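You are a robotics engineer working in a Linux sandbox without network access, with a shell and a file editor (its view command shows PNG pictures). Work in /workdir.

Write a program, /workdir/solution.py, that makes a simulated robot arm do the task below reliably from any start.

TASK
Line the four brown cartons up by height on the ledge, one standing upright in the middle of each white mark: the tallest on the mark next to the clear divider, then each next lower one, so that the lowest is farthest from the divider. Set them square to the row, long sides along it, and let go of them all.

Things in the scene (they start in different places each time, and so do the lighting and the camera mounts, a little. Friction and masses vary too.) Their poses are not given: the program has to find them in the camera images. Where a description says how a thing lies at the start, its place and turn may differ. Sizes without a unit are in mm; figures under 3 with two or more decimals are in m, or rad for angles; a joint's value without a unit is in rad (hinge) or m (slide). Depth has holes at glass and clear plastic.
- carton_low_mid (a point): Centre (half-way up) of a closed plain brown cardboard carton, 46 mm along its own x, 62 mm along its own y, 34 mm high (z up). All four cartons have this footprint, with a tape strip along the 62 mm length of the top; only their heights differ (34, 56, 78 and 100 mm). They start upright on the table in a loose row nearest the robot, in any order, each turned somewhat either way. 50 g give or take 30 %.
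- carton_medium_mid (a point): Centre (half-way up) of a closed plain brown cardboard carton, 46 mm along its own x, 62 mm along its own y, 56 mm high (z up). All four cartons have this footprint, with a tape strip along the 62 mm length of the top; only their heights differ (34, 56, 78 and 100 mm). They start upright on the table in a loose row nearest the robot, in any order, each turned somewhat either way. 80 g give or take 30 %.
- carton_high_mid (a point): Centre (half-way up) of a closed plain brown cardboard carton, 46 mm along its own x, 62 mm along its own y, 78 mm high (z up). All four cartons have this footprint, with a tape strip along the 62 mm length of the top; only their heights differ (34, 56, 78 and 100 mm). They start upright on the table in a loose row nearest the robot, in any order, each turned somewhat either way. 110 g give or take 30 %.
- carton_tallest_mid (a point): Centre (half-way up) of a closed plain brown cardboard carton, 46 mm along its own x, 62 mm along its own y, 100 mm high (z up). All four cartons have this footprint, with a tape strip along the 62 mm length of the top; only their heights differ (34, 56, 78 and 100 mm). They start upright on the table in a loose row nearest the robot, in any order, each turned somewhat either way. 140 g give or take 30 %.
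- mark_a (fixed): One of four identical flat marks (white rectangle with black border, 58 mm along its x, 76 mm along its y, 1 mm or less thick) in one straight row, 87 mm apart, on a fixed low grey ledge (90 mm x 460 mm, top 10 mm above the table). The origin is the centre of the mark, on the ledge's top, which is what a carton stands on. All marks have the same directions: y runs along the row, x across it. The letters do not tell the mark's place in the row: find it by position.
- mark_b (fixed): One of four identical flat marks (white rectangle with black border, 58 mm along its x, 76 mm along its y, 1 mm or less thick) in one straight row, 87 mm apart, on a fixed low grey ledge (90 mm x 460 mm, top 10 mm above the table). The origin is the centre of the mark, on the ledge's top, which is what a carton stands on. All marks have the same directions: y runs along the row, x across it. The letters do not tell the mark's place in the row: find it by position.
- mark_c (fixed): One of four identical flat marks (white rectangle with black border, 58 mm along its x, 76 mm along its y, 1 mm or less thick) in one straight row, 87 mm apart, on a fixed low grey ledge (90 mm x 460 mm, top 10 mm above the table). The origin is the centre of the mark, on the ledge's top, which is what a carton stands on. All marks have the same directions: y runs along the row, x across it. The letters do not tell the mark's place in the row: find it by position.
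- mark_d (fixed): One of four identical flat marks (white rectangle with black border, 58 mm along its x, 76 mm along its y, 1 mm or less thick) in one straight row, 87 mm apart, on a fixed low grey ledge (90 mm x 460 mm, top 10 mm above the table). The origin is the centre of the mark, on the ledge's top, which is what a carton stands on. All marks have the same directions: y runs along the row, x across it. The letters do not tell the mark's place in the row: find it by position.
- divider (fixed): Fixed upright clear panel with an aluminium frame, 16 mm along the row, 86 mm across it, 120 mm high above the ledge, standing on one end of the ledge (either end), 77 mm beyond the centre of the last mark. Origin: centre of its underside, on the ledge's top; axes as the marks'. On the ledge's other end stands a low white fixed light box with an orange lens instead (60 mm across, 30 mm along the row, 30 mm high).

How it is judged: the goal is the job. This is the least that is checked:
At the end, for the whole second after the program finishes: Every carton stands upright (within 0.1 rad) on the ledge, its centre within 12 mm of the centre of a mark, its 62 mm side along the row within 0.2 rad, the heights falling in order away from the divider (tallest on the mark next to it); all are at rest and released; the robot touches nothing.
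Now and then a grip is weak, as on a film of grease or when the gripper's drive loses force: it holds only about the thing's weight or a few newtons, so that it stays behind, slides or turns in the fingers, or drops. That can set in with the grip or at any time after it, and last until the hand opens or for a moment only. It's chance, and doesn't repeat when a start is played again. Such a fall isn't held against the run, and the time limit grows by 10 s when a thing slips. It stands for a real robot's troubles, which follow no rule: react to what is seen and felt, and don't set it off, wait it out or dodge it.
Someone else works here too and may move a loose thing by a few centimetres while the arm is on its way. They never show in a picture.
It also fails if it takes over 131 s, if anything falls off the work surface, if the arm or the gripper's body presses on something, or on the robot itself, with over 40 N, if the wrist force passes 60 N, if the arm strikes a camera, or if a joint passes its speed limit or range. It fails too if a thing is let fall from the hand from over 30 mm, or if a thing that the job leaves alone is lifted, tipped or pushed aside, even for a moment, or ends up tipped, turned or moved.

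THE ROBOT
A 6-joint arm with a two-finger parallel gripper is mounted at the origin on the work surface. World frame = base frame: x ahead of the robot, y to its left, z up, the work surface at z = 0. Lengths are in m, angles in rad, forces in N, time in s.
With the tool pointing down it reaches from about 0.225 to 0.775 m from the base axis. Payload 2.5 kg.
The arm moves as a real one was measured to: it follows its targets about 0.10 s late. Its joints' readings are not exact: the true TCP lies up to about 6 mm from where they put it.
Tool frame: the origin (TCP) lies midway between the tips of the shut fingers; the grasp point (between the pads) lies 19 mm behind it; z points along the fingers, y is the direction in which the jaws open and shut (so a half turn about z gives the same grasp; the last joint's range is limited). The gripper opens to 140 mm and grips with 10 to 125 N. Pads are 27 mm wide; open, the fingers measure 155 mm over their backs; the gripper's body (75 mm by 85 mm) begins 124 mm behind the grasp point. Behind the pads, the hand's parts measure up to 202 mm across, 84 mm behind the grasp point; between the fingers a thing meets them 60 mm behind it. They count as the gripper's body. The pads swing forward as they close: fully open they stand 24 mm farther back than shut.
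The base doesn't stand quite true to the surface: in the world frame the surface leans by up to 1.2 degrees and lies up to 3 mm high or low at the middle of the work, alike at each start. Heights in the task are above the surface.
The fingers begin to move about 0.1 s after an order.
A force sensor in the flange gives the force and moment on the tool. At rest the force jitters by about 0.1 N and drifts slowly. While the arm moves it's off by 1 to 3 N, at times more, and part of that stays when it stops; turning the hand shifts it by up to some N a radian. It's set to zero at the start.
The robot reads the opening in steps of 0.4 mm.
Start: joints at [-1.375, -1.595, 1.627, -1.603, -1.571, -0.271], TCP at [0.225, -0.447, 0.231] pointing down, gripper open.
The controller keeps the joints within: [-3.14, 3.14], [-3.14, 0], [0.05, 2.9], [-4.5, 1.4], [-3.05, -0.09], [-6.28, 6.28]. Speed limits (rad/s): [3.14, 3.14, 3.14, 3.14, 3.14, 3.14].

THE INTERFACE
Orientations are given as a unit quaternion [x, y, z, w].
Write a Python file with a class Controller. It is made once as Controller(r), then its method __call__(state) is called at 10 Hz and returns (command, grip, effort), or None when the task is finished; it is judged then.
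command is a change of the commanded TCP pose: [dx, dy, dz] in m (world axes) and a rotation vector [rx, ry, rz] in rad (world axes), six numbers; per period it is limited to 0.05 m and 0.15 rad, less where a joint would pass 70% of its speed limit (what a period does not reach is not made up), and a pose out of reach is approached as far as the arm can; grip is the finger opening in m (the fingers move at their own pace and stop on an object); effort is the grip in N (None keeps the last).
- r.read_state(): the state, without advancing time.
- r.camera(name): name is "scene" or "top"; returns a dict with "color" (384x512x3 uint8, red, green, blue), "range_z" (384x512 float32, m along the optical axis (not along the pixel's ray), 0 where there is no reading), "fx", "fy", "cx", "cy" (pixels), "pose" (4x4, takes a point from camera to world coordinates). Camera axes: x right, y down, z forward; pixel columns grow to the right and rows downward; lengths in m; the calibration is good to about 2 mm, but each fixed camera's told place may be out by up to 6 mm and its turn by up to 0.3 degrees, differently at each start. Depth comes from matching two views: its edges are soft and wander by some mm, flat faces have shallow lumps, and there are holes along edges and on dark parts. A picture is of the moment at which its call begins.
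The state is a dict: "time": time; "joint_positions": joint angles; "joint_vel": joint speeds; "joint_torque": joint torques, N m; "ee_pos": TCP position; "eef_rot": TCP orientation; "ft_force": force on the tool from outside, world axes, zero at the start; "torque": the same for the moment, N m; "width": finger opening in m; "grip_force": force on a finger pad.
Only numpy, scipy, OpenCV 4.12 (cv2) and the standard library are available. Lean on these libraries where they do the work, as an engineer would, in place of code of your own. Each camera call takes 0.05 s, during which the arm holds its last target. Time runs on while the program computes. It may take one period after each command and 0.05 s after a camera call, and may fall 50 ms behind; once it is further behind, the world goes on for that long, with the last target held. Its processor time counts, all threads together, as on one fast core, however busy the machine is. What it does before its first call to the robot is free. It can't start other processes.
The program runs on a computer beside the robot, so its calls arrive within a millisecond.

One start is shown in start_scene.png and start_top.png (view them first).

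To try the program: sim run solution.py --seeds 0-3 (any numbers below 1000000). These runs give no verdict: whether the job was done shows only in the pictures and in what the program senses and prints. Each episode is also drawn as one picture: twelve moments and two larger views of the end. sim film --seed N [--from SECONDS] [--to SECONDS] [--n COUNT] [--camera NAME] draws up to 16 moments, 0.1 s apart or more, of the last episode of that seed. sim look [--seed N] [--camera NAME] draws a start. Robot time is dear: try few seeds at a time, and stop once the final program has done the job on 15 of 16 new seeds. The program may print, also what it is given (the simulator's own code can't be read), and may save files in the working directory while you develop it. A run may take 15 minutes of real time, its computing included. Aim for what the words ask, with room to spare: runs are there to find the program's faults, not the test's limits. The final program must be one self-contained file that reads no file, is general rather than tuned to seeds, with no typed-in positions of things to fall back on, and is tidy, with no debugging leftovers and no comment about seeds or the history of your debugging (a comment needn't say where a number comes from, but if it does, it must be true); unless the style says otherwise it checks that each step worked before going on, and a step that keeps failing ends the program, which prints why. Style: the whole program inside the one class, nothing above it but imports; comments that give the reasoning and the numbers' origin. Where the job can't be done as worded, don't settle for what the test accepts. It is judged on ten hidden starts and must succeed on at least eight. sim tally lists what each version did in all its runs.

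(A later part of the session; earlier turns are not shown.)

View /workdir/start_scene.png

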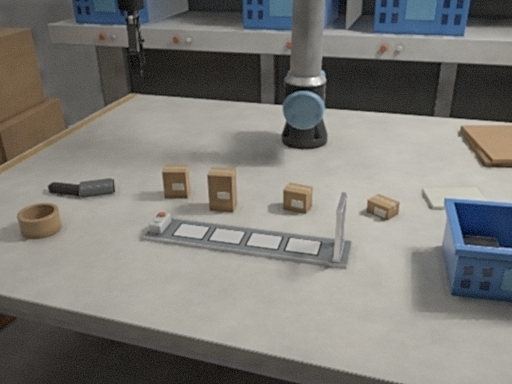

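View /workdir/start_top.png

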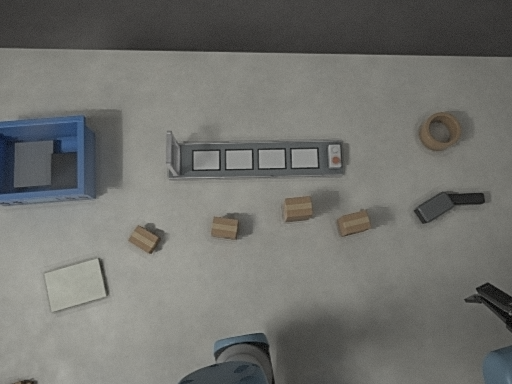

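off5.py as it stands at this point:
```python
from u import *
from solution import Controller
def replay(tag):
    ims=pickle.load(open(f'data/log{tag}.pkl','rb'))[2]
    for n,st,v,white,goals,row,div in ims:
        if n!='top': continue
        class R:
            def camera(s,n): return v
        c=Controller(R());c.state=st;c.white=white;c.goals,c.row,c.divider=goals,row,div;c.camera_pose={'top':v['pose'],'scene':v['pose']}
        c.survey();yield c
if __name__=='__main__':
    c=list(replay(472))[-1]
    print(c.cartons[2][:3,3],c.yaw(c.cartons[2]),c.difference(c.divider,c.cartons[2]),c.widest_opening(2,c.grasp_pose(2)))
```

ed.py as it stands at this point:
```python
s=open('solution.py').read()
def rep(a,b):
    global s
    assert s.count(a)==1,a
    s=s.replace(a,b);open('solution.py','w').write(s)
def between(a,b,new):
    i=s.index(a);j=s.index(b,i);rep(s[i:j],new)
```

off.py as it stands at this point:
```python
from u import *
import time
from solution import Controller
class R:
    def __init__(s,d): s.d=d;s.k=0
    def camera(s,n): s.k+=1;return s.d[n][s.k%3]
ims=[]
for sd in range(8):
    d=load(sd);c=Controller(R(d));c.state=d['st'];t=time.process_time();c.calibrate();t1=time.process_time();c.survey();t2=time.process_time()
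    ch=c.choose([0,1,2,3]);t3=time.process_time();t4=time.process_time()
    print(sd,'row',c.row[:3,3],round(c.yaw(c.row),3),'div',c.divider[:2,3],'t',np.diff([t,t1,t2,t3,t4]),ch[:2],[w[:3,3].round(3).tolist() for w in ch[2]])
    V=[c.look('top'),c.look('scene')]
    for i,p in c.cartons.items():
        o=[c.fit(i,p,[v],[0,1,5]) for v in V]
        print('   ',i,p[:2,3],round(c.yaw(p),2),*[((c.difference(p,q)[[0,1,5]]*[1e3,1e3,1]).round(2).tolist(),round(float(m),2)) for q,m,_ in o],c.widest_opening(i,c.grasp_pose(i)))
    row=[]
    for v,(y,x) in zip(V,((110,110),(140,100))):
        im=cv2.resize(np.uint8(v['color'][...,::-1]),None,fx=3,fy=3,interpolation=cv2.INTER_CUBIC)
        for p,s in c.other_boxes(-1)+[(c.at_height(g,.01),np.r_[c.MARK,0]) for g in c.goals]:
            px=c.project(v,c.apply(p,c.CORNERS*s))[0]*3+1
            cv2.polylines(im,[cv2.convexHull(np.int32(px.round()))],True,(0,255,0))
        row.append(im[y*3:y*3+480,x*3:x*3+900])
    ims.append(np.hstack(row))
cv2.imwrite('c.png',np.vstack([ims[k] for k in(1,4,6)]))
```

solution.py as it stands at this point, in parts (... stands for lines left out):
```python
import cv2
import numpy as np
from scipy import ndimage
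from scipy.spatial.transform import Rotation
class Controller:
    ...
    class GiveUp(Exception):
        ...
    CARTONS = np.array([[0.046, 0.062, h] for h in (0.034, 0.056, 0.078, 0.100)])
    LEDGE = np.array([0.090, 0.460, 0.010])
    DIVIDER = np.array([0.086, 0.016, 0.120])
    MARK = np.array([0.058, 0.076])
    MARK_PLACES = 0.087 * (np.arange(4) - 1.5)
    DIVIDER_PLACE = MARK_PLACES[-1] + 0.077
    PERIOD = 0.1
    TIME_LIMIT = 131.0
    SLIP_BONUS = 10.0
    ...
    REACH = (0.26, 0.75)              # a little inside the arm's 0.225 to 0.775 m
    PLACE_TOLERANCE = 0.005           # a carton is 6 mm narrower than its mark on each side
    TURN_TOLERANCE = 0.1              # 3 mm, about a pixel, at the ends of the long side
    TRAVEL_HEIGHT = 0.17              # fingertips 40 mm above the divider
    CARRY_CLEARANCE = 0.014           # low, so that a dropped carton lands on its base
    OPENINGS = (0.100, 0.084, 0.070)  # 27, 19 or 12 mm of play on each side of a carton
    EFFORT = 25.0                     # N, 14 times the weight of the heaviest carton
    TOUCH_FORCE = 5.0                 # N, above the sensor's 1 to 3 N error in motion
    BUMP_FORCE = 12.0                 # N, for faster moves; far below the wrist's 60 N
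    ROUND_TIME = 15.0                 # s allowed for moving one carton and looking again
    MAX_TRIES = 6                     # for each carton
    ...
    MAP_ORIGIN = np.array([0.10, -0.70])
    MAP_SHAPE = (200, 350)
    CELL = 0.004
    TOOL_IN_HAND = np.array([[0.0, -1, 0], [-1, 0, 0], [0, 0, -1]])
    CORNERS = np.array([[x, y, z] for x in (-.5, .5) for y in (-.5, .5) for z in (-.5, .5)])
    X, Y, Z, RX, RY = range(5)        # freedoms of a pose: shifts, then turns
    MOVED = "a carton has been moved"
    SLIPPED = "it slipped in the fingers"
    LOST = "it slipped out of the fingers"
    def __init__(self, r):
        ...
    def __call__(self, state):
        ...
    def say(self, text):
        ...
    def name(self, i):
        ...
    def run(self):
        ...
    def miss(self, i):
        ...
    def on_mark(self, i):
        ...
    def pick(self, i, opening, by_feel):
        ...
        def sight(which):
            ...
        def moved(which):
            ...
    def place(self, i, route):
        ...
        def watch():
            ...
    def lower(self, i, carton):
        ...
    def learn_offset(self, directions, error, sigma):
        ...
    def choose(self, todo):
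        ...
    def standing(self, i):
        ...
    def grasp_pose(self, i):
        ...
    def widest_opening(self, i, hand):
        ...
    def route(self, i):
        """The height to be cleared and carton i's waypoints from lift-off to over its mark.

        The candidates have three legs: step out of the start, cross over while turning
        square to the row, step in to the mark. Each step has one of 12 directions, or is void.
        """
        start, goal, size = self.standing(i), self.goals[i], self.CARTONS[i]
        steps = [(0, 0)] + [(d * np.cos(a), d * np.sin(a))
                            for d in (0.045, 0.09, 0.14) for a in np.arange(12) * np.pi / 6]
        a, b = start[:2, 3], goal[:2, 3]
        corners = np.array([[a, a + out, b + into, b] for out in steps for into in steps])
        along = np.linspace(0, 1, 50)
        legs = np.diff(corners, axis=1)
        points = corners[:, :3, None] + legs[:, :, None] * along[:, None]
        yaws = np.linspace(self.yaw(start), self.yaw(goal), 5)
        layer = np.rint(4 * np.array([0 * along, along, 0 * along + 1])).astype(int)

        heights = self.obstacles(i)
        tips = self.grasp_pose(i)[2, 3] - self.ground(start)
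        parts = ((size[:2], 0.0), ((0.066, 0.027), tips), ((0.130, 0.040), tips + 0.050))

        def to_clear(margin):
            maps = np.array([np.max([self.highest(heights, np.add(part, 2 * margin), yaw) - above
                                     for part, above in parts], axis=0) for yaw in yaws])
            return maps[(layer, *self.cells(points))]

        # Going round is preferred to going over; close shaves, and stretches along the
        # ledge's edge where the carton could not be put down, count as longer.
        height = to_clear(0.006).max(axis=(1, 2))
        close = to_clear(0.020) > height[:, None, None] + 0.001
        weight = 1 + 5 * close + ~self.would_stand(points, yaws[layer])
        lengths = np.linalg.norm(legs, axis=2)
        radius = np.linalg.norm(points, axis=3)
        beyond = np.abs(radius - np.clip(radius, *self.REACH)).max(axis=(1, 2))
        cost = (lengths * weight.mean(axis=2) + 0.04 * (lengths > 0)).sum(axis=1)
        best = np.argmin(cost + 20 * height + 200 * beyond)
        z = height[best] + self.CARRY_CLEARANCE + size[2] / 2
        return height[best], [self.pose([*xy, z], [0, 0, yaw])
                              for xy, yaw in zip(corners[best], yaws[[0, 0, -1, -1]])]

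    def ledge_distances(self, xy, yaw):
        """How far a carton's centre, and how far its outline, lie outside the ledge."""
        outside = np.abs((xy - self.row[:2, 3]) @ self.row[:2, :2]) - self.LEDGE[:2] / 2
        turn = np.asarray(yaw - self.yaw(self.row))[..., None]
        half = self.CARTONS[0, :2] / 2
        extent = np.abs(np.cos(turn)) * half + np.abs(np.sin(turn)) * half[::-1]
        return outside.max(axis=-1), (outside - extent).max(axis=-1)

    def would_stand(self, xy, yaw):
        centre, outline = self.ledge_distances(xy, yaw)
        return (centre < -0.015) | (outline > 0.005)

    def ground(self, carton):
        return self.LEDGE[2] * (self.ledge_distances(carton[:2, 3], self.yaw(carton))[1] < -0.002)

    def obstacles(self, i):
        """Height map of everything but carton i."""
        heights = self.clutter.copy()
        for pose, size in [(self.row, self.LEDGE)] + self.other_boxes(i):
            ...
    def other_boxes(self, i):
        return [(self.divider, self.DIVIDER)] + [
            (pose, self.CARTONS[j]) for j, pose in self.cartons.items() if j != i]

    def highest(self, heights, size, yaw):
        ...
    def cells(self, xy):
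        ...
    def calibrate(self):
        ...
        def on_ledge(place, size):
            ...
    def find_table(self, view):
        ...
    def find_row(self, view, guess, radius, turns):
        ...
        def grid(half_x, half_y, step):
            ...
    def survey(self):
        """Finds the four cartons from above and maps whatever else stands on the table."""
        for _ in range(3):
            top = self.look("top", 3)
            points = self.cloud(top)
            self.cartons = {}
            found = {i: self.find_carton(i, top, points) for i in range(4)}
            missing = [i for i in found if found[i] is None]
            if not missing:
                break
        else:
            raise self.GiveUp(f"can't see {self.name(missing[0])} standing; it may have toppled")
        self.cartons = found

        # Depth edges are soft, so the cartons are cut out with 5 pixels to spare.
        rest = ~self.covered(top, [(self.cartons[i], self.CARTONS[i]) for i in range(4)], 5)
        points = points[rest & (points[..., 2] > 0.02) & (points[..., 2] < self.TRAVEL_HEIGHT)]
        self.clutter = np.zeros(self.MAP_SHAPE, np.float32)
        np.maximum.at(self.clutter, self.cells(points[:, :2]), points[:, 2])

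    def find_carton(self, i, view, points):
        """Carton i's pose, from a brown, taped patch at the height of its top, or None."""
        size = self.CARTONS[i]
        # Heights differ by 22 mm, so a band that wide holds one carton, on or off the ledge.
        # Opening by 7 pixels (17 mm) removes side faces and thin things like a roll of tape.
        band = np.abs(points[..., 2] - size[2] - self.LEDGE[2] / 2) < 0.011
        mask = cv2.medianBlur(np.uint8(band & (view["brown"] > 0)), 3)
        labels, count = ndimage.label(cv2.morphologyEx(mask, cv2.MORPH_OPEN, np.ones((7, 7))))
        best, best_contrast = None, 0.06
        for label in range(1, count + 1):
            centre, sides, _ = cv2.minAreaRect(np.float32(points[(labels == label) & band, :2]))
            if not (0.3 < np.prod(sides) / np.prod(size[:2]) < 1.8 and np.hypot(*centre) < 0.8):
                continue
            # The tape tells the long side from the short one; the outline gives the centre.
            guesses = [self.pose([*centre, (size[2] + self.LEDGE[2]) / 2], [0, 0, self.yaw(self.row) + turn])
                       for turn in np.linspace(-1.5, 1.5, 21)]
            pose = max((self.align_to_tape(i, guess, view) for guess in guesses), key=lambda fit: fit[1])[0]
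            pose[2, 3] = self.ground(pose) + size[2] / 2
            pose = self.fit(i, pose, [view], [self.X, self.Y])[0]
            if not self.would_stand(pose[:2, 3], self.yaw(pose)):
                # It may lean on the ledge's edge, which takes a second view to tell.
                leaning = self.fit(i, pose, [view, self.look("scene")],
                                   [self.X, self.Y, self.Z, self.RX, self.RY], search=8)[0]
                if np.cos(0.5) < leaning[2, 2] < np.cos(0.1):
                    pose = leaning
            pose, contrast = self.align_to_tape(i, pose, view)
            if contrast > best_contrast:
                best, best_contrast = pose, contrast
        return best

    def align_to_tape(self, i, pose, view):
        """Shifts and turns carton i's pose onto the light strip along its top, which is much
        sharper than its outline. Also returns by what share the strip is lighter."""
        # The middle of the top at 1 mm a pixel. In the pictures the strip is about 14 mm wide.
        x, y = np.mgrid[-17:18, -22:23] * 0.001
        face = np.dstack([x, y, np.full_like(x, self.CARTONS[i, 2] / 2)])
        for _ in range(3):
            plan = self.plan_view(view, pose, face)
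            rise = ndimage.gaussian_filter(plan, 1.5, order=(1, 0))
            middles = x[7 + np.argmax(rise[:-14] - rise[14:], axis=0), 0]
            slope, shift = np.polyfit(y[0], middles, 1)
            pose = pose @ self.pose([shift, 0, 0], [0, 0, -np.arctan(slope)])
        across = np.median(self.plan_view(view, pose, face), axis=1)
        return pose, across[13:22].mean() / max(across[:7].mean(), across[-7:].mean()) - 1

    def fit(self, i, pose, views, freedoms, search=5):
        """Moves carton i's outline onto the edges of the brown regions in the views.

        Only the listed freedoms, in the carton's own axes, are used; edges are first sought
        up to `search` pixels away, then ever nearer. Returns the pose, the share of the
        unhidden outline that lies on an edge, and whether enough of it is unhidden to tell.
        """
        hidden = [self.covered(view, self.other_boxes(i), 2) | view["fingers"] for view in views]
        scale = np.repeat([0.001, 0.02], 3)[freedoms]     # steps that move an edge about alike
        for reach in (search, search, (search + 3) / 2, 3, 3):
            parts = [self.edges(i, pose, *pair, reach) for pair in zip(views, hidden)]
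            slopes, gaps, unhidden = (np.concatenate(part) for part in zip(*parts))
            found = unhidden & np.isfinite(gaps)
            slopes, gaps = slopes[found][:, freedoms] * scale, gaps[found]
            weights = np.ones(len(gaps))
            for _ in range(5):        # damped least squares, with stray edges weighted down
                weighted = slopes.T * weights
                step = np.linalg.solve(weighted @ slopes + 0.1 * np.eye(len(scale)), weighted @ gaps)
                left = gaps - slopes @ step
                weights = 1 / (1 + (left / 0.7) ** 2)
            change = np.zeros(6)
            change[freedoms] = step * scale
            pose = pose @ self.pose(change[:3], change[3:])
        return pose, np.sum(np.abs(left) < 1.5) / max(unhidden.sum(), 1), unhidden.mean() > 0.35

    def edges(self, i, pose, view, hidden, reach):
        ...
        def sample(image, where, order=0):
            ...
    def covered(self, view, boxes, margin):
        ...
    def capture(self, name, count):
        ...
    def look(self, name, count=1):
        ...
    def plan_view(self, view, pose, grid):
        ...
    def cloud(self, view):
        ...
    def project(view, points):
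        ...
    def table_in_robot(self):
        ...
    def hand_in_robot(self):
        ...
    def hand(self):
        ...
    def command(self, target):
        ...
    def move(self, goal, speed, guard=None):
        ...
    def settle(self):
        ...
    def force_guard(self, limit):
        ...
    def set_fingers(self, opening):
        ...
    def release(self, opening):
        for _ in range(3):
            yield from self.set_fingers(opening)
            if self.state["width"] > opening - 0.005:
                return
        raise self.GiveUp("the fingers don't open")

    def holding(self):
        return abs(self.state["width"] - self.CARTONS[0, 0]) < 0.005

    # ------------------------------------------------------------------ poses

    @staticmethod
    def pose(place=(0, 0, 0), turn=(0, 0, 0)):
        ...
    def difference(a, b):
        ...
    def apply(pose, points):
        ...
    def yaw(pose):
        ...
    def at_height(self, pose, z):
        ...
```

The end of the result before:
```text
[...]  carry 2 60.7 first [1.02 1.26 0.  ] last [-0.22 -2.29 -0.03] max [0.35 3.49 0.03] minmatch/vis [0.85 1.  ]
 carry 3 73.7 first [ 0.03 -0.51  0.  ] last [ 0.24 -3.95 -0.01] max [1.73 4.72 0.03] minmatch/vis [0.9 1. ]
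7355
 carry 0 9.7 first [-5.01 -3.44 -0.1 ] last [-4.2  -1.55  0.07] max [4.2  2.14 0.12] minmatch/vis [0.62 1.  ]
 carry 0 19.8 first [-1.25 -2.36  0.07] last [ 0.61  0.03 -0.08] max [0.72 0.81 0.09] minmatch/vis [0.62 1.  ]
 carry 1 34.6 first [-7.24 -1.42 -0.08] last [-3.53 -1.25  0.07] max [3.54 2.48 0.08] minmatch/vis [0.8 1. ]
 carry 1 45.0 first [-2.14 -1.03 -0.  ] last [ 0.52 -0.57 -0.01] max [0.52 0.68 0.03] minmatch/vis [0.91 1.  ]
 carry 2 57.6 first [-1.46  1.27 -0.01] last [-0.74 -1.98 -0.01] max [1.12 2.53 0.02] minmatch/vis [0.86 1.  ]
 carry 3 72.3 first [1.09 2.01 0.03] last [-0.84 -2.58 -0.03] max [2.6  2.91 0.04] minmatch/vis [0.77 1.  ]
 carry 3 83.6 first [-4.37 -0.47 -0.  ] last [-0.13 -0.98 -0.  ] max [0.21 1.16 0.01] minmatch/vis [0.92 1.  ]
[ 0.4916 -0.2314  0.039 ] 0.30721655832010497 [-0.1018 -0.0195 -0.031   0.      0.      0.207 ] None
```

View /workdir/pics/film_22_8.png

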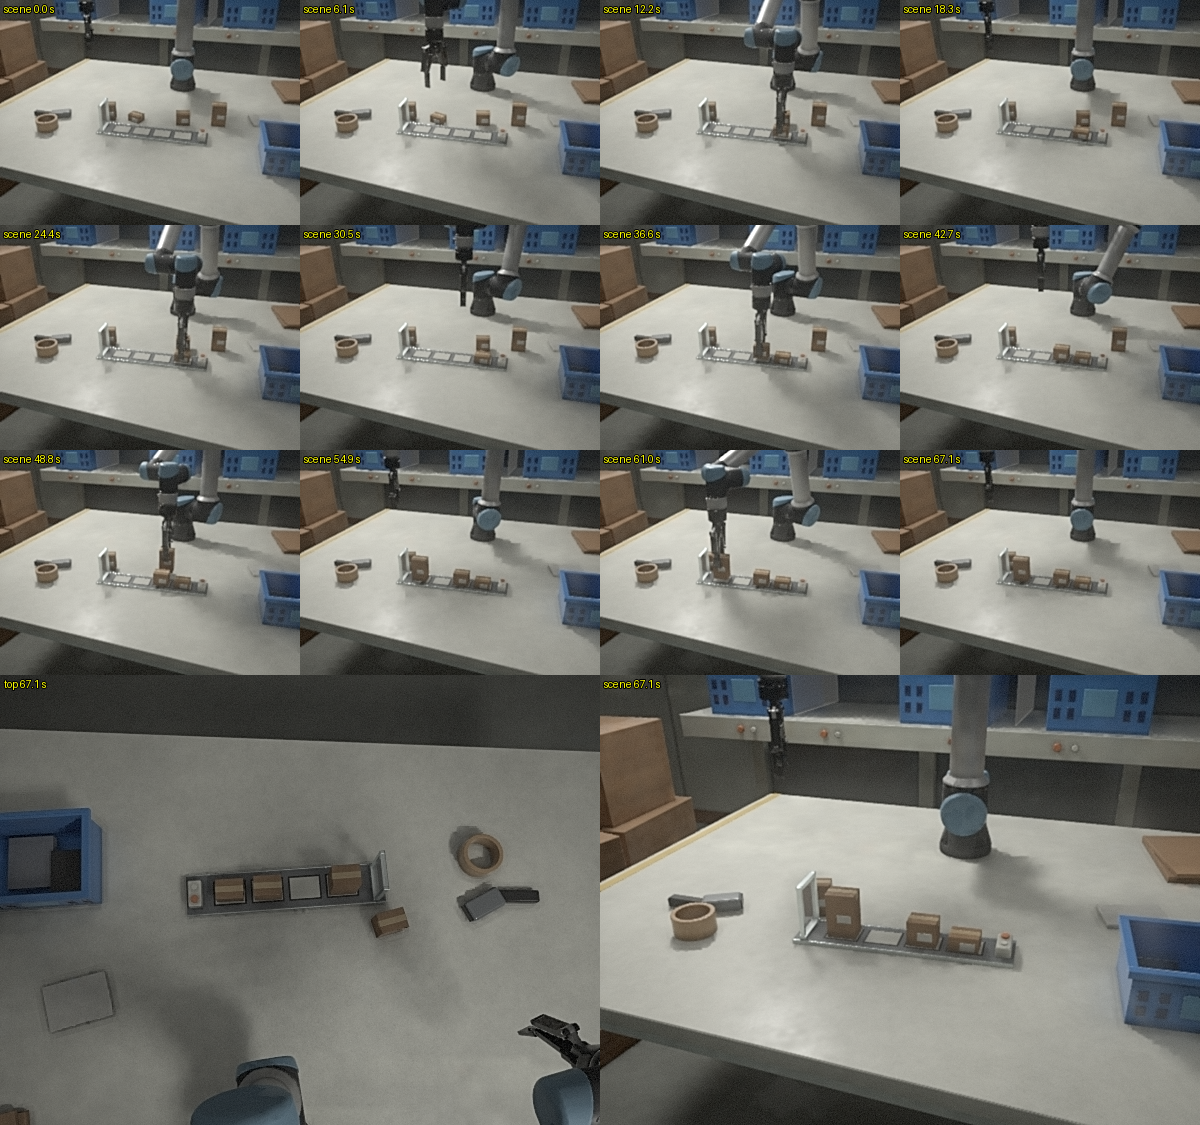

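```bash
cd /workdir; cat > off6.py <<'E'
from off5 import *
for tag in(1716,7355,472):
    M=np.array([[c.difference(c.goals[i],c.cartons[i])[1]*1e3 if np.linalg.norm(c.miss(i))<.02 else np.nan for i in range(4)] for c in replay(tag)]);print(M.T.round(1))
E
python3 - <<'E'
from ed import *
import ed,re
# outline fit with a growth term
between("        scale = np.repeat([0.001, 0.02], 3)","        return pose, np.sum(np.abs(left)",'''        scale = np.repeat([0.001, 0.02], 3)[freedoms]     # steps that move an edge about alike
        # A last, more damped unknown lets the outline grow or shrink all round, as blur does.
        damping = np.diag([0.2] * len(freedoms) + [3.0])
        for reach in (search, search, (search + 3) / 2, 3, 3):
            parts = [self.edges(i, pose, *pair, reach) for pair in zip(views, hidden)]
            slopes, gaps, unhidden = (np.concatenate(part) for part in zip(*parts))
            found = unhidden & np.isfinite(gaps)
            weights = np.ones(found.sum())
            slopes, gaps = np.c_[slopes[found][:, freedoms] * scale, weights], gaps[found]
            for _ in range(5):        # least squares, with stray edges weighted down
                weighted = slopes.T * weights
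                step = np.linalg.solve(weighted @ slopes + damping, weighted @ gaps)
                left = gaps - slopes @ step
                weights = 1 / (1 + left ** 2)
            change = np.zeros(6)
            change[freedoms] = step[:-1] * scale
            pose = pose @ self.pose(change[:3], change[3:])
''')
E
python3 off6.py; sed -n 1,330p solution.py
```

```text
[[nan]
 [nan]
 [nan]
 [nan]]
[[nan]
 [nan]
 [nan]
 [nan]]
[[nan]
 [nan]
 [nan]
 [nan]]
import cv2
import numpy as np
from scipy import ndimage
from scipy.spatial.transform import Rotation


class Controller:
    """Lines four cartons up by height on the marks of a ledge.

    The job is a loop: survey the table with the arm out of the way, move one carton
    that is not on its mark, survey again. So every placement is checked, and a carton
    that slipped or was moved by someone is simply one that is not on its mark yet.

    Cartons are gripped across their 46 mm side: the fingers then stand before and
    behind the row, not in the 25 mm gaps within it.

    Poses are 4x4 matrices in the table frame: the top camera's world frame, levelled
    so that the table is z = 0. A box's origin is its centre. The hand frame has its
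    origin at the TCP, x along the jaws' travel and z up the fingers, so its axes are
    those of the carton it holds. Motions are generators that yield one command a period.
    """

    class GiveUp(Exception):
        """A step keeps failing; the message says which."""

    # Sizes and limits from the task description (m, s). Index 0 is the lowest carton.
    CARTONS = np.array([[0.046, 0.062, h] for h in (0.034, 0.056, 0.078, 0.100)])
    LEDGE = np.array([0.090, 0.460, 0.010])
    DIVIDER = np.array([0.086, 0.016, 0.120])
    MARK = np.array([0.058, 0.076])
    MARK_PLACES = 0.087 * (np.arange(4) - 1.5)
    DIVIDER_PLACE = MARK_PLACES[-1] + 0.077
    PERIOD = 0.1
    TIME_LIMIT = 131.0
    SLIP_BONUS = 10.0

    # Design choices.
    REACH = (0.26, 0.75)              # a little inside the arm's 0.225 to 0.775 m
    PLACE_TOLERANCE = 0.005           # a carton is 6 mm narrower than its mark on each side
    TURN_TOLERANCE = 0.1              # 3 mm, about a pixel, at the ends of the long side
    TRAVEL_HEIGHT = 0.17              # fingertips 40 mm above the divider
    CARRY_CLEARANCE = 0.014           # low, so that a dropped carton lands on its base
    OPENINGS = (0.100, 0.084, 0.070)  # 27, 19 or 12 mm of play on each side of a carton
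    EFFORT = 25.0                     # N, 14 times the weight of the heaviest carton
    TOUCH_FORCE = 5.0                 # N, above the sensor's 1 to 3 N error in motion
    BUMP_FORCE = 12.0                 # N, for faster moves; far below the wrist's 60 N
    ROUND_TIME = 15.0                 # s allowed for moving one carton and looking again
    MAX_TRIES = 6                     # for each carton

    # The obstacle map covers the reachable table ahead of the robot.
    MAP_ORIGIN = np.array([0.10, -0.70])
    MAP_SHAPE = (200, 350)
    CELL = 0.004

    TOOL_IN_HAND = np.array([[0.0, -1, 0], [-1, 0, 0], [0, 0, -1]])
    CORNERS = np.array([[x, y, z] for x in (-.5, .5) for y in (-.5, .5) for z in (-.5, .5)])
    X, Y, Z, RX, RY = range(5)        # freedoms of a pose: shifts, then turns

    MOVED = "a carton has been moved"
    SLIPPED = "it slipped in the fingers"
    LOST = "it slipped out of the fingers"

    def __init__(self, r):
        cv2.setNumThreads(1)
        self.r = r
        self.state = None
        self.target = None            # commanded hand pose, in the robot's frame
        self.grip = self.OPENINGS[0]
        self.deadline = self.TIME_LIMIT
        self.camera_pose = {}
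        self.white = {}               # the table's colour in each camera
        self.table = np.eye(4)        # table frame -> robot frame
        self.offset = np.zeros(2)     # where the hand is seen, less where the joints put it
        self.offset_cov = np.eye(2) * 0.006 ** 2
        self.row = self.divider = None
        self.goals = []
        self.cartons = {}
        self.clutter = None
        self.job = self.run()

    def __call__(self, state):
        self.state = state
        try:
            return next(self.job, None)
        except self.GiveUp as reason:
            self.say(f"giving up: {reason}")
            return None

    def say(self, text):
        print(f"[{self.state['time']:5.1f} s] {text}")

    def name(self, i):
        return f"the {self.CARTONS[i, 2] * 1000:.0f} mm carton"

    # ------------------------------------------------------------------ the job

    def run(self):
        self.calibrate()
        self.target = self.hand_in_robot()
        lookout = self.hand()         # at its start the arm hides nothing of the work
        tries = [0] * 4
        ill_seen = set()              # cartons whose approach a false alarm has broken off
        self.survey()
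        while True:
            todo = [i for i in range(4) if not self.on_mark(i)]
            if not todo:
                errors = [np.linalg.norm(self.miss(i)) * 1000 for i in range(4)]
                self.say(f"done: all cartons seen within {max(errors):.1f} mm of their marks")
                return
            if self.state["time"] + self.ROUND_TIME > self.deadline:
                raise self.GiveUp(f"no time left to put {self.name(todo[0])} on its mark")
            i, opening, route = self.choose(todo)
            tries[i] += 1
            if tries[i] > self.MAX_TRIES:
                raise self.GiveUp(f"{self.name(i)} is off its mark after {self.MAX_TRIES} tries")
            trouble = yield from self.pick(i, opening, by_feel=i in ill_seen)
            if not trouble:
                trouble = yield from self.place(i, route)
            self.say(f"{self.name(i)}: {trouble or 'set down'}")
            yield from self.move(self.at_height(self.hand(), self.TRAVEL_HEIGHT), 0.25)
            yield from self.move(lookout, 0.5)
            yield from self.settle()
            before = self.cartons
            self.survey()
            shifts = [np.linalg.norm((self.cartons[j] - before[j])[:2, 3]) for j in range(4)]
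            if trouble == self.MOVED and max(shifts) < 0.003:
                ill_seen.add(i)
            # A small miss is what remains of the hand's offset; a large one has another cause.
            if not trouble and np.linalg.norm(self.miss(i)) < 0.012:
                across = self.row[None, :2, 0]
                self.learn_offset(across, across @ self.miss(i), 0.001)

    def miss(self, i):
        return self.cartons[i][:2, 3] - self.goals[i][:2, 3]

    def on_mark(self, i):
        turn = self.difference(self.goals[i], self.cartons[i])[3:]
        return (np.linalg.norm(self.miss(i)) < self.PLACE_TOLERANCE
                and np.linalg.norm(turn) < self.TURN_TOLERANCE)

    def pick(self, i, opening, by_feel):
        """Closes the hand on carton i. Returns None, or what went wrong."""
        carton, grasp = self.cartons[i], self.grasp_pose(i)
        top = carton[2, 3] + self.CARTONS[i, 2] / 2

        def sight(which):
            view = self.look("scene")
            return {j: self.fit(j, self.cartons[j], [view], [self.X, self.Y]) for j in which}

        def moved(which):
            for j, (now, match, in_view) in sight(set(which) & watchable).items():
                shift = np.linalg.norm((now - first[j][0])[:3, 3])
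                if in_view and (match < 0.6 * first[j][1] or shift > 0.008):
                    return self.MOVED
            return None

        first = sight(range(4))
        watchable = {j for j, (_, _, in_view) in first.items() if in_view and not by_feel}
        self.grip = opening
        yield from self.move(self.at_height(grasp, self.TRAVEL_HEIGHT), 0.5)
        yield from self.settle()
        if moved(range(4)):           # the grasp and the route depend on the others too
            return self.MOVED

        # The carton may be moved at any time, so it is watched all the way down. Where it
        # can't be seen, the fingertips pass its top slowly enough to stop by feel.
        bumped = self.force_guard(self.BUMP_FORCE)
        for height, speed in ((top + 0.020, 0.2),
                              (top - 0.018, 0.1 if i in watchable else 0.02), (grasp[2, 3], 0.1)):
            trouble = yield from self.move(self.at_height(grasp, height), speed,
                                           lambda: bumped() or moved([i]))
            if trouble:
                return trouble
        yield from self.settle()

        yield from self.set_fingers(0.0)
        if not self.holding():
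            yield from self.release(opening)
            return "the fingers did not close on it squarely"

        # The jaws centre the carton, so its shift shows where the hand really is.
        after, match, in_view = sight([i])[i]
        if i in watchable and in_view and match > 0.6 and carton[2, 2] > 0.999:
            self.learn_offset(carton[None, :2, 0], self.difference(first[i][0], after)[:1], 0.003)
        return None

    def place(self, i, route):
        """Carries the gripped carton along the route and sets it on its mark.

        Returns None, or what went wrong. Either way the hand ends up open and empty.
        """
        hand = self.hand()
        in_hand = np.linalg.inv(hand) @ self.standing(i)
        in_hand = self.pose([0, *in_hand[1:3, 3]])     # centred and squared by the jaws
        to_hand = np.linalg.inv(in_hand)

        # A gripped carton can only slide along the pads or turn between them. Slip is
        # measured against the first picture of it in the hand, which cancels the fit's bias.
        freedoms = [self.Y, self.Z, self.RX]
        seen, _, in_view = self.fit(i, hand @ in_hand, [self.look("scene")], freedoms)
        first = np.linalg.inv(hand) @ seen if in_view else in_hand
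        bumped = self.force_guard(self.BUMP_FORCE)
        slip, refuge = np.zeros(6), route[0]

        def watch():
            nonlocal slip, refuge
            expected = self.hand() @ first
            if self.would_stand(expected[:2, 3], self.yaw(expected)):
                refuge = self.hand() @ in_hand
            if not self.holding():
                return self.LOST
            seen, match, visible = self.fit(i, expected, [self.look("scene")], freedoms, search=8)
            if visible and match > 0.4:
                slip = self.difference(expected, seen)
            if (visible and match <= 0.4) or np.linalg.norm(slip[:3]) > 0.006 or abs(slip[3]) > 0.15:
                return self.SLIPPED
            return bumped()

        for waypoint in route:
            trouble = yield from self.move(waypoint @ to_hand, 0.2, watch)
            if trouble:
                break
        yield from self.settle()
        trouble = watch() or trouble

        if trouble:
            if trouble in (self.SLIPPED, self.LOST):
                self.deadline += self.SLIP_BONUS
            if self.state["width"] < self.CARTONS[0, 2] - 0.005:
                yield from self.release(self.OPENINGS[-1])
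                return trouble
            # Level the carton over the last spot where it can stand, to be gripped afresh.
            in_hand = in_hand @ self.pose(slip[:3], slip[3:])
            height = (self.hand() @ in_hand)[2, 3]
            yield from self.move(self.at_height(refuge, height) @ np.linalg.inv(in_hand), 0.06,
                                 self.force_guard(self.BUMP_FORCE))
            yield from self.settle()

        touched = yield from self.lower(i, self.hand() @ in_hand)
        yield from self.release(self.widest_opening(i, self.hand()) or self.OPENINGS[-1])
        return trouble or (None if touched else "no touch-down was felt")

    def lower(self, i, carton):
        """Lowers the held carton until the surface is felt; returns whether it was.

        The contact is stiff (some 15 N a millimetre, as measured), so the hand creeps from
        4 mm above the surface to at most 6 mm, the arm's error, past it.
        """
        hand = self.hand()
        gap = max(carton[2, 3] - self.CARTONS[i, 2] / 2 - self.ground(carton), 0.004)
        touch = self.force_guard(self.TOUCH_FORCE)
        for drop, speed in ((gap - 0.004, 0.012), (gap + 0.006, 0.006)):
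            if (yield from self.move(self.pose([0, 0, -drop]) @ hand, speed, touch)):
                return True
        return False

    def learn_offset(self, directions, error, sigma):
        """Kalman update of the offset between cameras and arm (each is out by up to 6 mm)."""
        cov = self.offset_cov + np.eye(2) * 0.001 ** 2     # it varies a little over the table
        gain = cov @ directions.T @ np.linalg.inv(
            directions @ cov @ directions.T + np.eye(len(error)) * sigma ** 2)
        self.offset = self.offset + gain @ error
        self.offset_cov = cov - gain @ directions @ cov

    # ------------------------------------------------------------------ planning

    def choose(self, todo):
        """The next carton, its finger opening and its route.

        Lower cartons go first, as on the ledge they hide least from the scene camera,
        unless they are hemmed in or would have to be lifted over another.
        """
        options = []
        for i in todo:
            opening = self.widest_opening(i, self.grasp_pose(i))
            under_goal = self.highest(self.obstacles(i), self.CARTONS[i, :2] + 0.004,
                                      self.yaw(self.row))[self.cells(self.goals[i][:2, 3])]
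            if opening and under_goal < 2 * self.LEDGE[2]:
                height, route = self.route(i)
                options.append((height, i, opening, route))
                if height < 2 * self.LEDGE[2]:
                    break
        if not options:
            raise self.GiveUp("each remaining carton has no room for the fingers or a blocked mark")
        return min(options)[1:]

    def standing(self, i):
        """Carton i's pose once the jaws have squeezed it upright, should it lean."""
        carton = self.cartons[i]
        return self.at_height(carton, self.ground(carton) + self.CARTONS[i, 2] / 2)

    def grasp_pose(self, i):
        """Fingertips 50 mm below the top (the hand has room for 79), but 14 mm or more
        above the base, to clear the ledge. The carton then hangs from above its centre."""
        height = self.CARTONS[i, 2]
        return self.standing(i) @ self.pose([0, 0, max(0.014, height - 0.050) - height / 2])

    def widest_opening(self, i, hand):
        """The widest opening at which the hand clears all but carton i, or None."""
        heights, cell = self.obstacles(i), self.cells(hand[:2, 3])
        for opening in self.OPENINGS:
            # Footprint and height above the TCP of the pads (15 mm more than the opening,
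            # 27 mm wide) and of the links behind them (62 mm more; their width and height
            # are cautious estimates), each with 5 mm to spare all round.
            parts = (((opening + 0.025, 0.037), -0.003), ((opening + 0.072, 0.050), 0.050))
            if all(self.highest(heights, size, self.yaw(hand))[cell] < hand[2, 3] + above
                   for size, above in parts):
                return opening
        return None

    def route(self, i):
        """The height to be cleared and carton i's waypoints from lift-off to over its mark.

        The candidates have three legs: step out of the start, cross over while turning
        square to the row, step in to the mark. Each step has one of 12 directions, or is void.
        """
        start, goal, size = self.standing(i), self.goals[i], self.CARTONS[i]
        steps = [(0, 0)] + [(d * np.cos(a), d * np.sin(a))
                            for d in (0.045, 0.09, 0.14) for a in np.arange(12) * np.pi / 6]
        a, b = start[:2, 3], goal[:2, 3]
        corners = np.array([[a, a + out, b + into, b] for out in steps for into in steps])
        along = np.linspace(0, 1, 50)
        legs = np.diff(corners, axis=1)
        points = corners[:, :3, None] + legs[:, :, None] * along[:, None]
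        yaws = np.linspace(self.yaw(start), self.yaw(goal), 5)
        layer = np.rint(4 * np.array([0 * along, along, 0 * along + 1])).astype(int)

        heights = self.obstacles(i)
        tips = self.grasp_pose(i)[2, 3] - self.ground(start)
        parts = ((size[:2], 0.0), ((0.066, 0.027), tips), ((0.130, 0.040), tips + 0.050))
```

```bash
cd /workdir; python3 - <<'E'
from ed import *
import ed
rep("""    OPENINGS = (0.100, 0.084, 0.070)  # 27, 19 or 12 mm of play on each side of a carton
""","""    PLAYS = (0.027, 0.019, 0.012)     # between each open finger and the carton, as room allows
""")
rep("        self.grip = self.OPENINGS[0]\n","        self.grip = None              # ordered finger opening\n")
rep("""        self.cartons = {}
        self.clutter = None""","""        self.cartons = {}
        self.sizes = self.CARTONS.copy()     # along the axes of the poses in self.cartons
        self.clutter = None""")
rep("""behind the row, not in the 25 mm gaps within it.
""","""behind the row, not in the 25 mm gaps within it. One that has no room for this
    grip is first taken by its ends to a free spot.
""")
between("        tries = [0] * 4\n","    def miss(",'''        tries = [0] * 4
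        false_alarm = False
        self.survey()
        while todo := [i for i in range(4) if not self.on_mark(i)]:
            if self.state["time"] + self.ROUND_TIME > self.deadline:
                raise self.GiveUp(f"no time left to put {self.name(todo[0])} on its mark")
            i, opening, route = self.plan_to_mark(todo) or self.plan_to_free_spot(todo)
            tries[i] += 1
            if tries[i] > self.MAX_TRIES:
                raise self.GiveUp(f"{self.name(i)} is off its mark after {self.MAX_TRIES} tries")
            trouble = yield from self.pick(i, opening, by_feel=false_alarm)
            if not trouble:
                trouble = yield from self.place(i, route)
            self.say(f"{self.name(i)}: {trouble or 'set down'}")
            yield from self.move(self.at_height(self.hand(), self.TRAVEL_HEIGHT), 0.25)
            yield from self.move(lookout, 0.5)
            yield from self.settle()

            before = self.cartons
            self.survey()
            shift = max(np.linalg.norm((self.cartons[j] - before[j])[:2, 3]) for j in range(4))
            false_alarm = trouble == self.MOVED and shift < 0.003
            # A small miss is what remains of the hand's offset; a large one has another cause.
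            if not trouble and np.linalg.norm(self.miss(i)) < 0.012:
                across = self.row[None, :2, 0]
                self.learn_offset(across, across @ self.miss(i), 0.001)
        worst = max(np.linalg.norm(self.miss(i)) for i in range(4))
        self.say(f"done: all cartons seen within {worst * 1000:.1f} mm of their marks")

''')
between("    def place(","    def learn_offset",'''    def place(self, i, route):
        """Carries the gripped carton along the route and sets it down at its end.

        Returns None, or what went wrong. Either way the hand ends up open and empty.
        """
        hand = self.hand()
        in_hand = np.linalg.inv(hand) @ self.standing(i)
        in_hand = self.pose([0, *in_hand[1:3, 3]])     # centred and squared by the jaws

        # A gripped carton can only slide along the pads or turn between them; if the camera
        # sees the pads edge-on, only sliding down shows. Slip is measured against the first
        # picture of the carton in the hand, which cancels most of the fit's bias.
        face_on = abs(hand[:3, 0] @ self.camera_pose["scene"][:3, 2]) > 0.5
        freedoms = [self.Y, self.Z, self.RX] if face_on else [self.Z]

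        def sight(expected, search=5):
            return self.fit(i, expected, [self.look("scene")], freedoms, search)

        seen, _, in_view = sight(hand @ in_hand)
        first = np.linalg.inv(hand) @ seen if in_view else in_hand
        bumped = self.force_guard(self.BUMP_FORCE)
        slip, refuge = np.zeros(6), route[0]

        def watch():
            nonlocal slip, refuge
            expected = self.hand() @ first
            if self.would_stand(i, expected[:2, 3], self.yaw(expected)):
                refuge = self.hand() @ in_hand
            if not self.holding(i):
                return self.LOST
            seen, match, in_view = sight(expected, search=8)
            if in_view and match < 0.4:
                return self.SLIPPED
            if in_view:
                slip = self.difference(expected, seen)
            # In a firm grip the fit wanders by up to 6 mm and 0.12 rad over a route. The
            # limit downward is the tightest, as it eats into the carrying clearance.
            if np.any(np.abs(slip[[self.Y, self.Z, self.RX]]) > [0.012, 0.008, 0.17]):
                return self.SLIPPED
            return bumped()

        for waypoint in route:
            trouble = yield from self.move(waypoint @ np.linalg.inv(in_hand), 0.2, watch)
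            if trouble:
                break
        yield from self.settle()
        trouble = watch() or trouble

        if trouble in (self.SLIPPED, self.LOST):
            self.deadline += self.SLIP_BONUS
        if self.state["width"] < self.CARTONS.min() - 0.005:     # nothing is in the hand
            yield from self.release(self.opening(i, self.PLAYS[-1]))
            return trouble

        if trouble:
            # Level the carton over the last spot where it can stand, to be gripped afresh.
            in_hand = in_hand @ self.pose(slip[:3], slip[3:])
            over = self.at_height(refuge, (self.hand() @ in_hand)[2, 3])
        else:
            # The jaws don't centre the carton along the pads, so that is corrected by sight.
            over = route[-1]
            seen, match, in_view = sight(over)
            if in_view and match > 0.6:
                in_hand[1, 3] += np.clip(self.difference(over, seen)[self.Y], -0.01, 0.01)
        yield from self.move(over @ np.linalg.inv(in_hand), 0.06, self.force_guard(self.BUMP_FORCE))
        yield from self.settle()

        touched = yield from self.lower(i, self.hand() @ in_hand)
        yield from self.release(self.widest_opening(i, self.hand()) or self.opening(i, self.PLAYS[-1]))
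        return trouble or (None if touched else "no touch-down was felt")

    def lower(self, i, carton):
        """Lowers the held carton until the surface is felt; returns whether it was.

        The contact is stiff, so the hand creeps from 4 mm above the surface to at most
        6 mm, the arm's error, past it. (A weak grip slides before it is felt to press.)
        """
        hand = self.hand()
        gap = carton[2, 3] - self.sizes[i, 2] / 2 - self.ground(i, carton)
        touch = self.force_guard(self.TOUCH_FORCE)
        for left, speed in ((0.030, 0.05), (0.004, 0.012), (-0.006, 0.006)):
            if (yield from self.move(self.pose([0, 0, min(left - gap, 0)]) @ hand, speed, touch)):
                return True
        return False

''')
between("    def choose(","    def standing(",'''    def plan_to_mark(self, todo):
        """A carton that can go to its mark now, with its finger opening and route, or None.

        Lower cartons go first, as on the ledge they hide least from the scene camera,
        unless they are hemmed in or would have to be lifted over another.
        """
        options = []
        for i in todo:
            opening = self.widest_opening(i, self.grasp_pose(i))
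            under_goal = self.highest(self.obstacles(i), self.sizes[i, :2] + 0.004,
                                      self.yaw(self.row))[self.cells(self.goals[i][:2, 3])]
            if opening and under_goal < 2 * self.LEDGE[2]:
                height, route = self.route(i, self.goals[i])
                options.append((height, i, opening, route))
                if height < 2 * self.LEDGE[2]:
                    break
        return min(options)[1:] if options else None

    def plan_to_free_spot(self, todo):
        """Breaks a deadlock: a carton that is hemmed in, or in the way on the ledge, goes to
        the nearest spot on the table that has room for the hand either way round."""
        for i in todo:
            if not self.widest_opening(i, self.grasp_pose(i)):
                # Gripping it by its ends is the same as swapping its x and y.
                self.cartons[i] = self.cartons[i] @ self.pose(turn=[0, 0, np.pi / 2])
                self.sizes[i] = self.sizes[i, [1, 0, 2]]
            elif not self.ground(i, self.cartons[i]):
                continue
            opening = self.widest_opening(i, self.grasp_pose(i))
            spot, heights = self.standing(i), self.obstacles(i)
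            # Bare table 15 mm or more around the carton; nothing tall under the hand's 202 mm.
            free = self.highest(heights, (0.092, 0.092), self.yaw(spot)) == 0
            for footprint in ((0.202, 0.06), (0.06, 0.202)):
                free &= self.highest(heights, footprint, self.yaw(spot)) < 2 * self.LEDGE[2]
            places = np.argwhere(free) * self.CELL + self.MAP_ORIGIN
            radius = np.linalg.norm(places, axis=1)
            places = places[(radius > self.REACH[0] + 0.08) & (radius < self.REACH[1])]
            if opening and len(places):
                spot[:2, 3] = places[np.argmin(np.linalg.norm(places - spot[:2, 3], axis=1))]
                self.say(f"{self.name(i)} has to go to a free spot first")
                return i, opening, self.route(i, spot)[1]
        raise self.GiveUp("each remaining carton has no room for the fingers or a blocked mark")

''')
rep("""    def widest_opening(""","""    def opening(self, i, play):
        return self.sizes[i, 0] + 2 * play

    def widest_opening(""")
rep("        for opening in self.OPENINGS:\n","        for opening in (self.opening(i, play) for play in self.PLAYS):\n")
rep("def route(self, i):","def route(self, i, goal):")
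rep("to over its mark.","to over the goal.")
rep("""turning
        square to the row, step in to the mark. Each""","""turning,
        step in to the goal. Each""")
rep("start, goal, size = self.standing(i), self.goals[i], self.CARTONS[i]","start, size = self.standing(i), self.sizes[i]")
rep("""        parts = ((size[:2], 0.0), ((0.066, 0.027), tips), ((0.130, 0.040), tips + 0.050))""","""        # Footprint and height above the carton's base of the carton, the pads and the links.
        parts = ((size[:2], 0.0), ((size[0] + 0.020, 0.027), tips),
                 ((size[0] + 0.084, 0.040), tips + 0.050))""")
rep("def ledge_distances(self, xy, yaw)","def ledge_distances(self, i, xy, yaw)")
rep("How far a carton's centre","How far carton i's centre")
rep("half = self.CARTONS[0, :2] / 2","half = self.sizes[i, :2] / 2")
rep("def would_stand(self, xy","def would_stand(self, i, xy")
rep("self.ledge_distances(xy, yaw)","self.ledge_distances(i, xy, yaw)")
rep("""    def ground(self, carton):
        return self.LEDGE[2] * (self.ledge_distances(carton[:2, 3], self.yaw(carton))[1] < -0.002)""","""    def ground(self, i, pose):
        \"\"\"The height of what carton i rests on in this pose: the ledge or the table.\"\"\"
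        outline = self.ledge_distances(i, pose[:2, 3], self.yaw(pose))[1]
        return self.LEDGE[2] if outline < -0.002 else 0.0""")
rep("""    def would_stand(self, i, xy, yaw):
""","""    def would_stand(self, i, xy, yaw):
        \"\"\"Whether carton i would stand level here: well on the ledge, or clear of it.\"\"\"
""")
rep("self.would_stand(points","self.would_stand(i, points")
rep("self.would_stand(pose","self.would_stand(i, pose")
rep("self.ground(carton)","self.ground(i, carton)");rep("self.ground(start)","self.ground(i, start)");rep("self.ground(pose)","self.ground(i, pose)")
rep("self.holding():","self.holding(i):")
rep("""holding(self):
        return abs(self.state["width"] - self.CARTONS[0, 0])""","""holding(self, i):
        return abs(self.state["width"] - self.sizes[i, 0])""")
rep("""        for _ in range(3):
            top = self.look("top", 3)
            points = self.cloud(top)
            self.cartons = {}
""","""        self.cartons, self.sizes = {}, self.CARTONS.copy()
        for _ in range(3):
            top = self.look("top", 3)
            points = self.cloud(top)
""")
rep("np.eye(2) * 0.006 ** 2","np.eye(2) * 0.008 ** 2")
s=ed.s.replace("self.CARTONS[i","self.sizes[i").replace("self.CARTONS[j","self.sizes[j");open('solution.py','w').write(s)
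E
sed -i 's/if not s.cartons: s.ims/if count==3: s.ims/; s/s.CARTONS\[i\]/s.sizes[i]/; s/if 5 not in fr:/if s.cartons:/' tail.txt; sed -i 's/c.choose(/c.plan_to_mark(/' off.py; python3 off.py | grep row | cut -c1-150
cat solution.py tail.txt > dev.py; sim run dev.py --seeds 8-13 | grep -v learn
```

```text
0 row [ 0.6309 -0.0794  0.005 ] -0.177 div [ 0.5944 -0.2836] t [0.5424 0.4411 0.1831 0.    ] (0, np.float64(0.1)) [[0.474, 0.042, 0.041], [0.474, 0.04
1 row [0.5941 0.0377 0.005 ] 0.163 div [0.5605 0.2425] t [0.5286 0.4418 0.1944 0.    ] (0, np.float64(0.1)) [[0.455, -0.067, 0.041], [0.455, -0.067, 0
2 row [ 0.6832 -0.0506  0.005 ] -0.147 div [ 0.6527 -0.2558] t [0.5489 0.4223 0.1246 0.    ] (0, np.float64(0.1)) [[0.391, -0.247, 0.041], [0.321, -0.
3 row [ 0.6146 -0.035   0.005 ] 0.028 div [0.6088 0.1724] t [0.5456 0.4265 0.1386 0.    ] (0, np.float64(0.1)) [[0.446, 0.241, 0.045], [0.446, 0.241, 
4 row [ 0.6393 -0.0216  0.005 ] -0.156 div [ 0.607  -0.2265] t [0.508  0.5094 0.2    0.    ] (0, np.float64(0.1)) [[0.446, 0.226, 0.041], [0.485, 0.24
5 row [0.6443 0.0365 0.005 ] -0.081 div [ 0.6275 -0.1703] t [0.4904 0.4312 0.2092 0.    ] (0, np.float64(0.1)) [[0.427, -0.073, 0.041], [0.427, -0.073
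6 row [ 0.6014 -0.0633  0.005 ] -0.042 div [0.6101 0.144 ] t [0.4915 0.4708 0.1773 0.    ] (0, np.float64(0.1)) [[0.488, 0.037, 0.041], [0.488, 0.037,
7 row [0.6287 0.0154 0.005 ] -0.096 div [0.6487 0.2219] t [0.4933 0.4618 0.1738 0.    ] (0, np.float64(0.1)) [[0.451, 0.032, 0.041], [0.451, 0.032, 0.
seed 8: ran (87.96 s, 1.46 s of it while the program computed)
  peaks (forces smoothed over 0.04 s; joint_speed as a share of its limit): {'wrist_N': 11.12, 'joint_speed': 0.61}; upsets: ['carton_low was moved 16 mm at 2.0 s']
  printed:
       survey {}
    tag 472
    [  2.5 s] the 34 mm carton: a carton has been moved
       survey {}
    [ 14.3 s] the 34 mm carton: set down
       survey {0: ([0.4, 3.3], [-0.01])}
    [ 27.2 s] the 56 mm carton: set down
       survey {0: ([0.5, 3.1], [-0.02]), 1: ([-0.8, 2.3], [-0.01])}
    [ 42.5 s] the 100 mm carton: set down
       survey {0: ([0.4, 3.1], [-0.02]), 1: ([-0.8, 2.3], [-0.02]), 3: ([-1.9, -2.6], [0.0])}
    [ 44.8 s] the 78 mm carton has to go to a free spot first
    [ 56.0 s] the 78 mm carton: set down
       survey {0: ([0.5, 3.1], [-0.01]), 1: ([-0.7, 2.3], [-0.01]), 3: ([-1.9, -2.6], [0.0])}
    [ 71.4 s] the 78 mm carton: it slipped in the fingers
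       survey {0: ([0.4, 3.0], [-0.02]), 1: ([-0.8, 2.3], [-0.01]), 3: ([-1.7, -2.5], [-0.02])}
    [ 83.9 s] the 78 mm carton: set down
       survey {0: ([0.6, 3.0], [-0.01]), 1: ([-0.6, 2.1], [-0.02]), 2: ([0.7, -0.8], [-0.04]), 3: ([-1.6, -2.4], [-0.01])}
    [ 86.4 s] done: all cartons seen within 3.1 mm of their marks
seed 9: ran (60.87 s, 1.12 s of it while the program computed)
  peaks (forces smoothed over 0.04 s; joint_speed as a share of its limit): {'wrist_N': 8.58, 'joint_speed': 0.62}; upsets: ['carton_low was moved 22 mm at 2.3 s']
  printed:
       survey {}
    tag 1716
    [  2.8 s] the 34 mm carton: a carton has been moved
       survey {}
    [ 15.1 s] the 34 mm carton: set down
       survey {0: ([2.8, 1.6], [-0.02])}
    [ 30.5 s] the 56 mm carton: set down
       survey {0: ([2.8, 0.6], [-0.03]), 1: ([-0.4, -0.0], [-0.0])}
    [ 43.6 s] the 78 mm carton: set down
       survey {0: ([2.9, 0.6], [-0.02]), 1: ([-0.1, -2.3], [0.0]), 2: ([0.1, -2.3], [-0.04])}
    [ 56.9 s] the 100 mm carton: set down
       survey {0: ([2.9, 0.6], [-0.02]), 1: ([-0.1, -2.3], [-0.01]), 2: ([0.2, -2.9], [-0.03]), 3: ([-1.1, -2.1], [-0.0])}
    [ 59.3 s] done: all cartons seen within 2.9 mm of their marks
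seed 10: ran (60.63 s, 1.02 s of it while the program computed)
  peaks (forces smoothed over 0.04 s; joint_speed as a share of its limit): {'wrist_N': 8.59, 'joint_speed': 0.59}
  printed:
       survey {}
    tag 7355
    [ 12.7 s] the 34 mm carton: set down
       survey {0: ([0.7, -2.9], [-0.02])}
    [ 28.0 s] the 56 mm carton: set down
       survey {0: ([0.7, -2.7], [-0.02]), 1: ([1.0, 0.3], [-0.01])}
    [ 41.1 s] the 78 mm carton: set down
       survey {0: ([0.7, -2.7], [-0.01]), 1: ([0.9, 0.6], [-0.01]), 2: ([1.3, 2.4], [-0.02])}
    [ 56.4 s] the 100 mm carton: set down
       survey {0: ([0.7, -2.7], [-0.03]), 1: ([1.0, 0.4], [-0.01]), 2: ([1.4, 3.3], [-0.02]), 3: ([2.0, 3.9], [-0.02])}
    [ 59.1 s] done: all cartons seen within 4.4 mm of their marks
seed 11: ran (66.31 s, 1.61 s of it while the program computed)
  peaks (forces smoothed over 0.04 s; joint_speed as a share of its limit): {'wrist_N': 11.11, 'joint_speed': 0.66}
  printed:
       survey {}
    tag 2137
    [ 10.6 s] the 34 mm carton: set down
       survey {0: ([1.1, 2.5], [-0.02])}
    [ 23.6 s] the 78 mm carton: set down
       survey {0: ([1.1, 2.4], [-0.02]), 2: ([0.5, 2.0], [-0.02])}
    [ 37.5 s] the 100 mm carton: set down
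       survey {0: ([1.1, 2.4], [-0.03]), 2: ([0.4, 1.7], [-0.02]), 3: ([-0.7, 1.7], [-0.01])}
    [ 47.6 s] the 56 mm carton: it slipped in the fingers
       survey {0: ([1.1, 2.4], [-0.02]), 2: ([0.2, 1.5], [-0.02]), 3: ([-0.6, 1.6], [-0.01])}
    [ 62.1 s] the 56 mm carton: set down
       survey {0: ([1.1, 2.2], [-0.02]), 1: ([0.5, 2.9], [-0.0]), 2: ([0.5, 2.2], [-0.02]), 3: ([-0.6, 2.0], [-0.01])}
    [ 64.7 s] done: all cartons seen within 2.9 mm of their marks
seed 12: ran (57.03 s, 0.97 s of it while the program computed)
  peaks (forces smoothed over 0.04 s; joint_speed as a share of its limit): {'wrist_N': 7.53, 'joint_speed': 0.65}
  printed:
       survey {}
    tag 3089
    [ 12.5 s] the 34 mm carton: set down
       survey {0: ([0.6, 2.2], [-0.03])}
    [ 26.3 s] the 56 mm carton: set down
       survey {0: ([0.6, 1.7], [-0.03]), 1: ([0.1, 2.7], [-0.0])}
    [ 40.3 s] the 78 mm carton: set down
       survey {0: ([0.6, 1.7], [-0.03]), 1: ([-0.2, 1.9], [-0.01]), 2: ([-0.8, 0.8], [0.01])}
    [ 53.1 s] the 100 mm carton: set down
       survey {0: ([0.6, 1.8], [-0.03]), 1: ([-0.1, 1.8], [-0.01]), 2: ([-0.9, 0.2], [0.0]), 3: ([-0.2, 1.8], [-0.01])}
    [ 55.5 s] done: all cartons seen within 1.9 mm of their marks
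seed 13: ran (59.86 s, 1.06 s of it while the program computed)
  peaks (forces smoothed over 0.04 s; joint_speed as a share of its limit): {'wrist_N': 8.08, 'joint_speed': 0.6}; upsets: ['carton_low was moved 32 mm at 1.4 s']
  printed:
       survey {}
    tag 3023
    [  2.1 s] the 34 mm carton: a carton has been moved
       survey {}
    [ 14.6 s] the 34 mm carton: set down
       survey {0: ([1.2, 0.5], [-0.04])}
    [ 28.0 s] the 56 mm carton: set down
       survey {0: ([1.3, 1.2], [-0.05]), 1: ([0.4, 1.9], [-0.02])}
    [ 42.2 s] the 78 mm carton: set down
       survey {0: ([1.2, 1.4], [-0.04]), 1: ([0.5, 2.7], [-0.01]), 2: ([-0.2, 0.9], [-0.04])}
    [ 55.5 s] the 100 mm carton: set down
       survey {0: ([1.3, 1.1], [-0.04]), 1: ([0.6, 2.9], [-0.02]), 2: ([-0.0, 2.0], [-0.03]), 3: ([-0.2, 0.9], [-0.02])}
    [ 58.3 s] done: all cartons seen within 2.9 mm of their marks
seed 8 drawn, picture: /workdir/pics/film_28_8.png
seed 9 drawn, picture: /workdir/pics/film_28_9.png
seed 10 drawn, picture: /workdir/pics/film_28_10.png
seed 11 drawn, picture: /workdir/pics/film_28_11.png
seed 12 drawn, picture: /workdir/pics/film_28_12.png
seed 13 drawn, picture: /workdir/pics/film_28_13.png
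6 run
```

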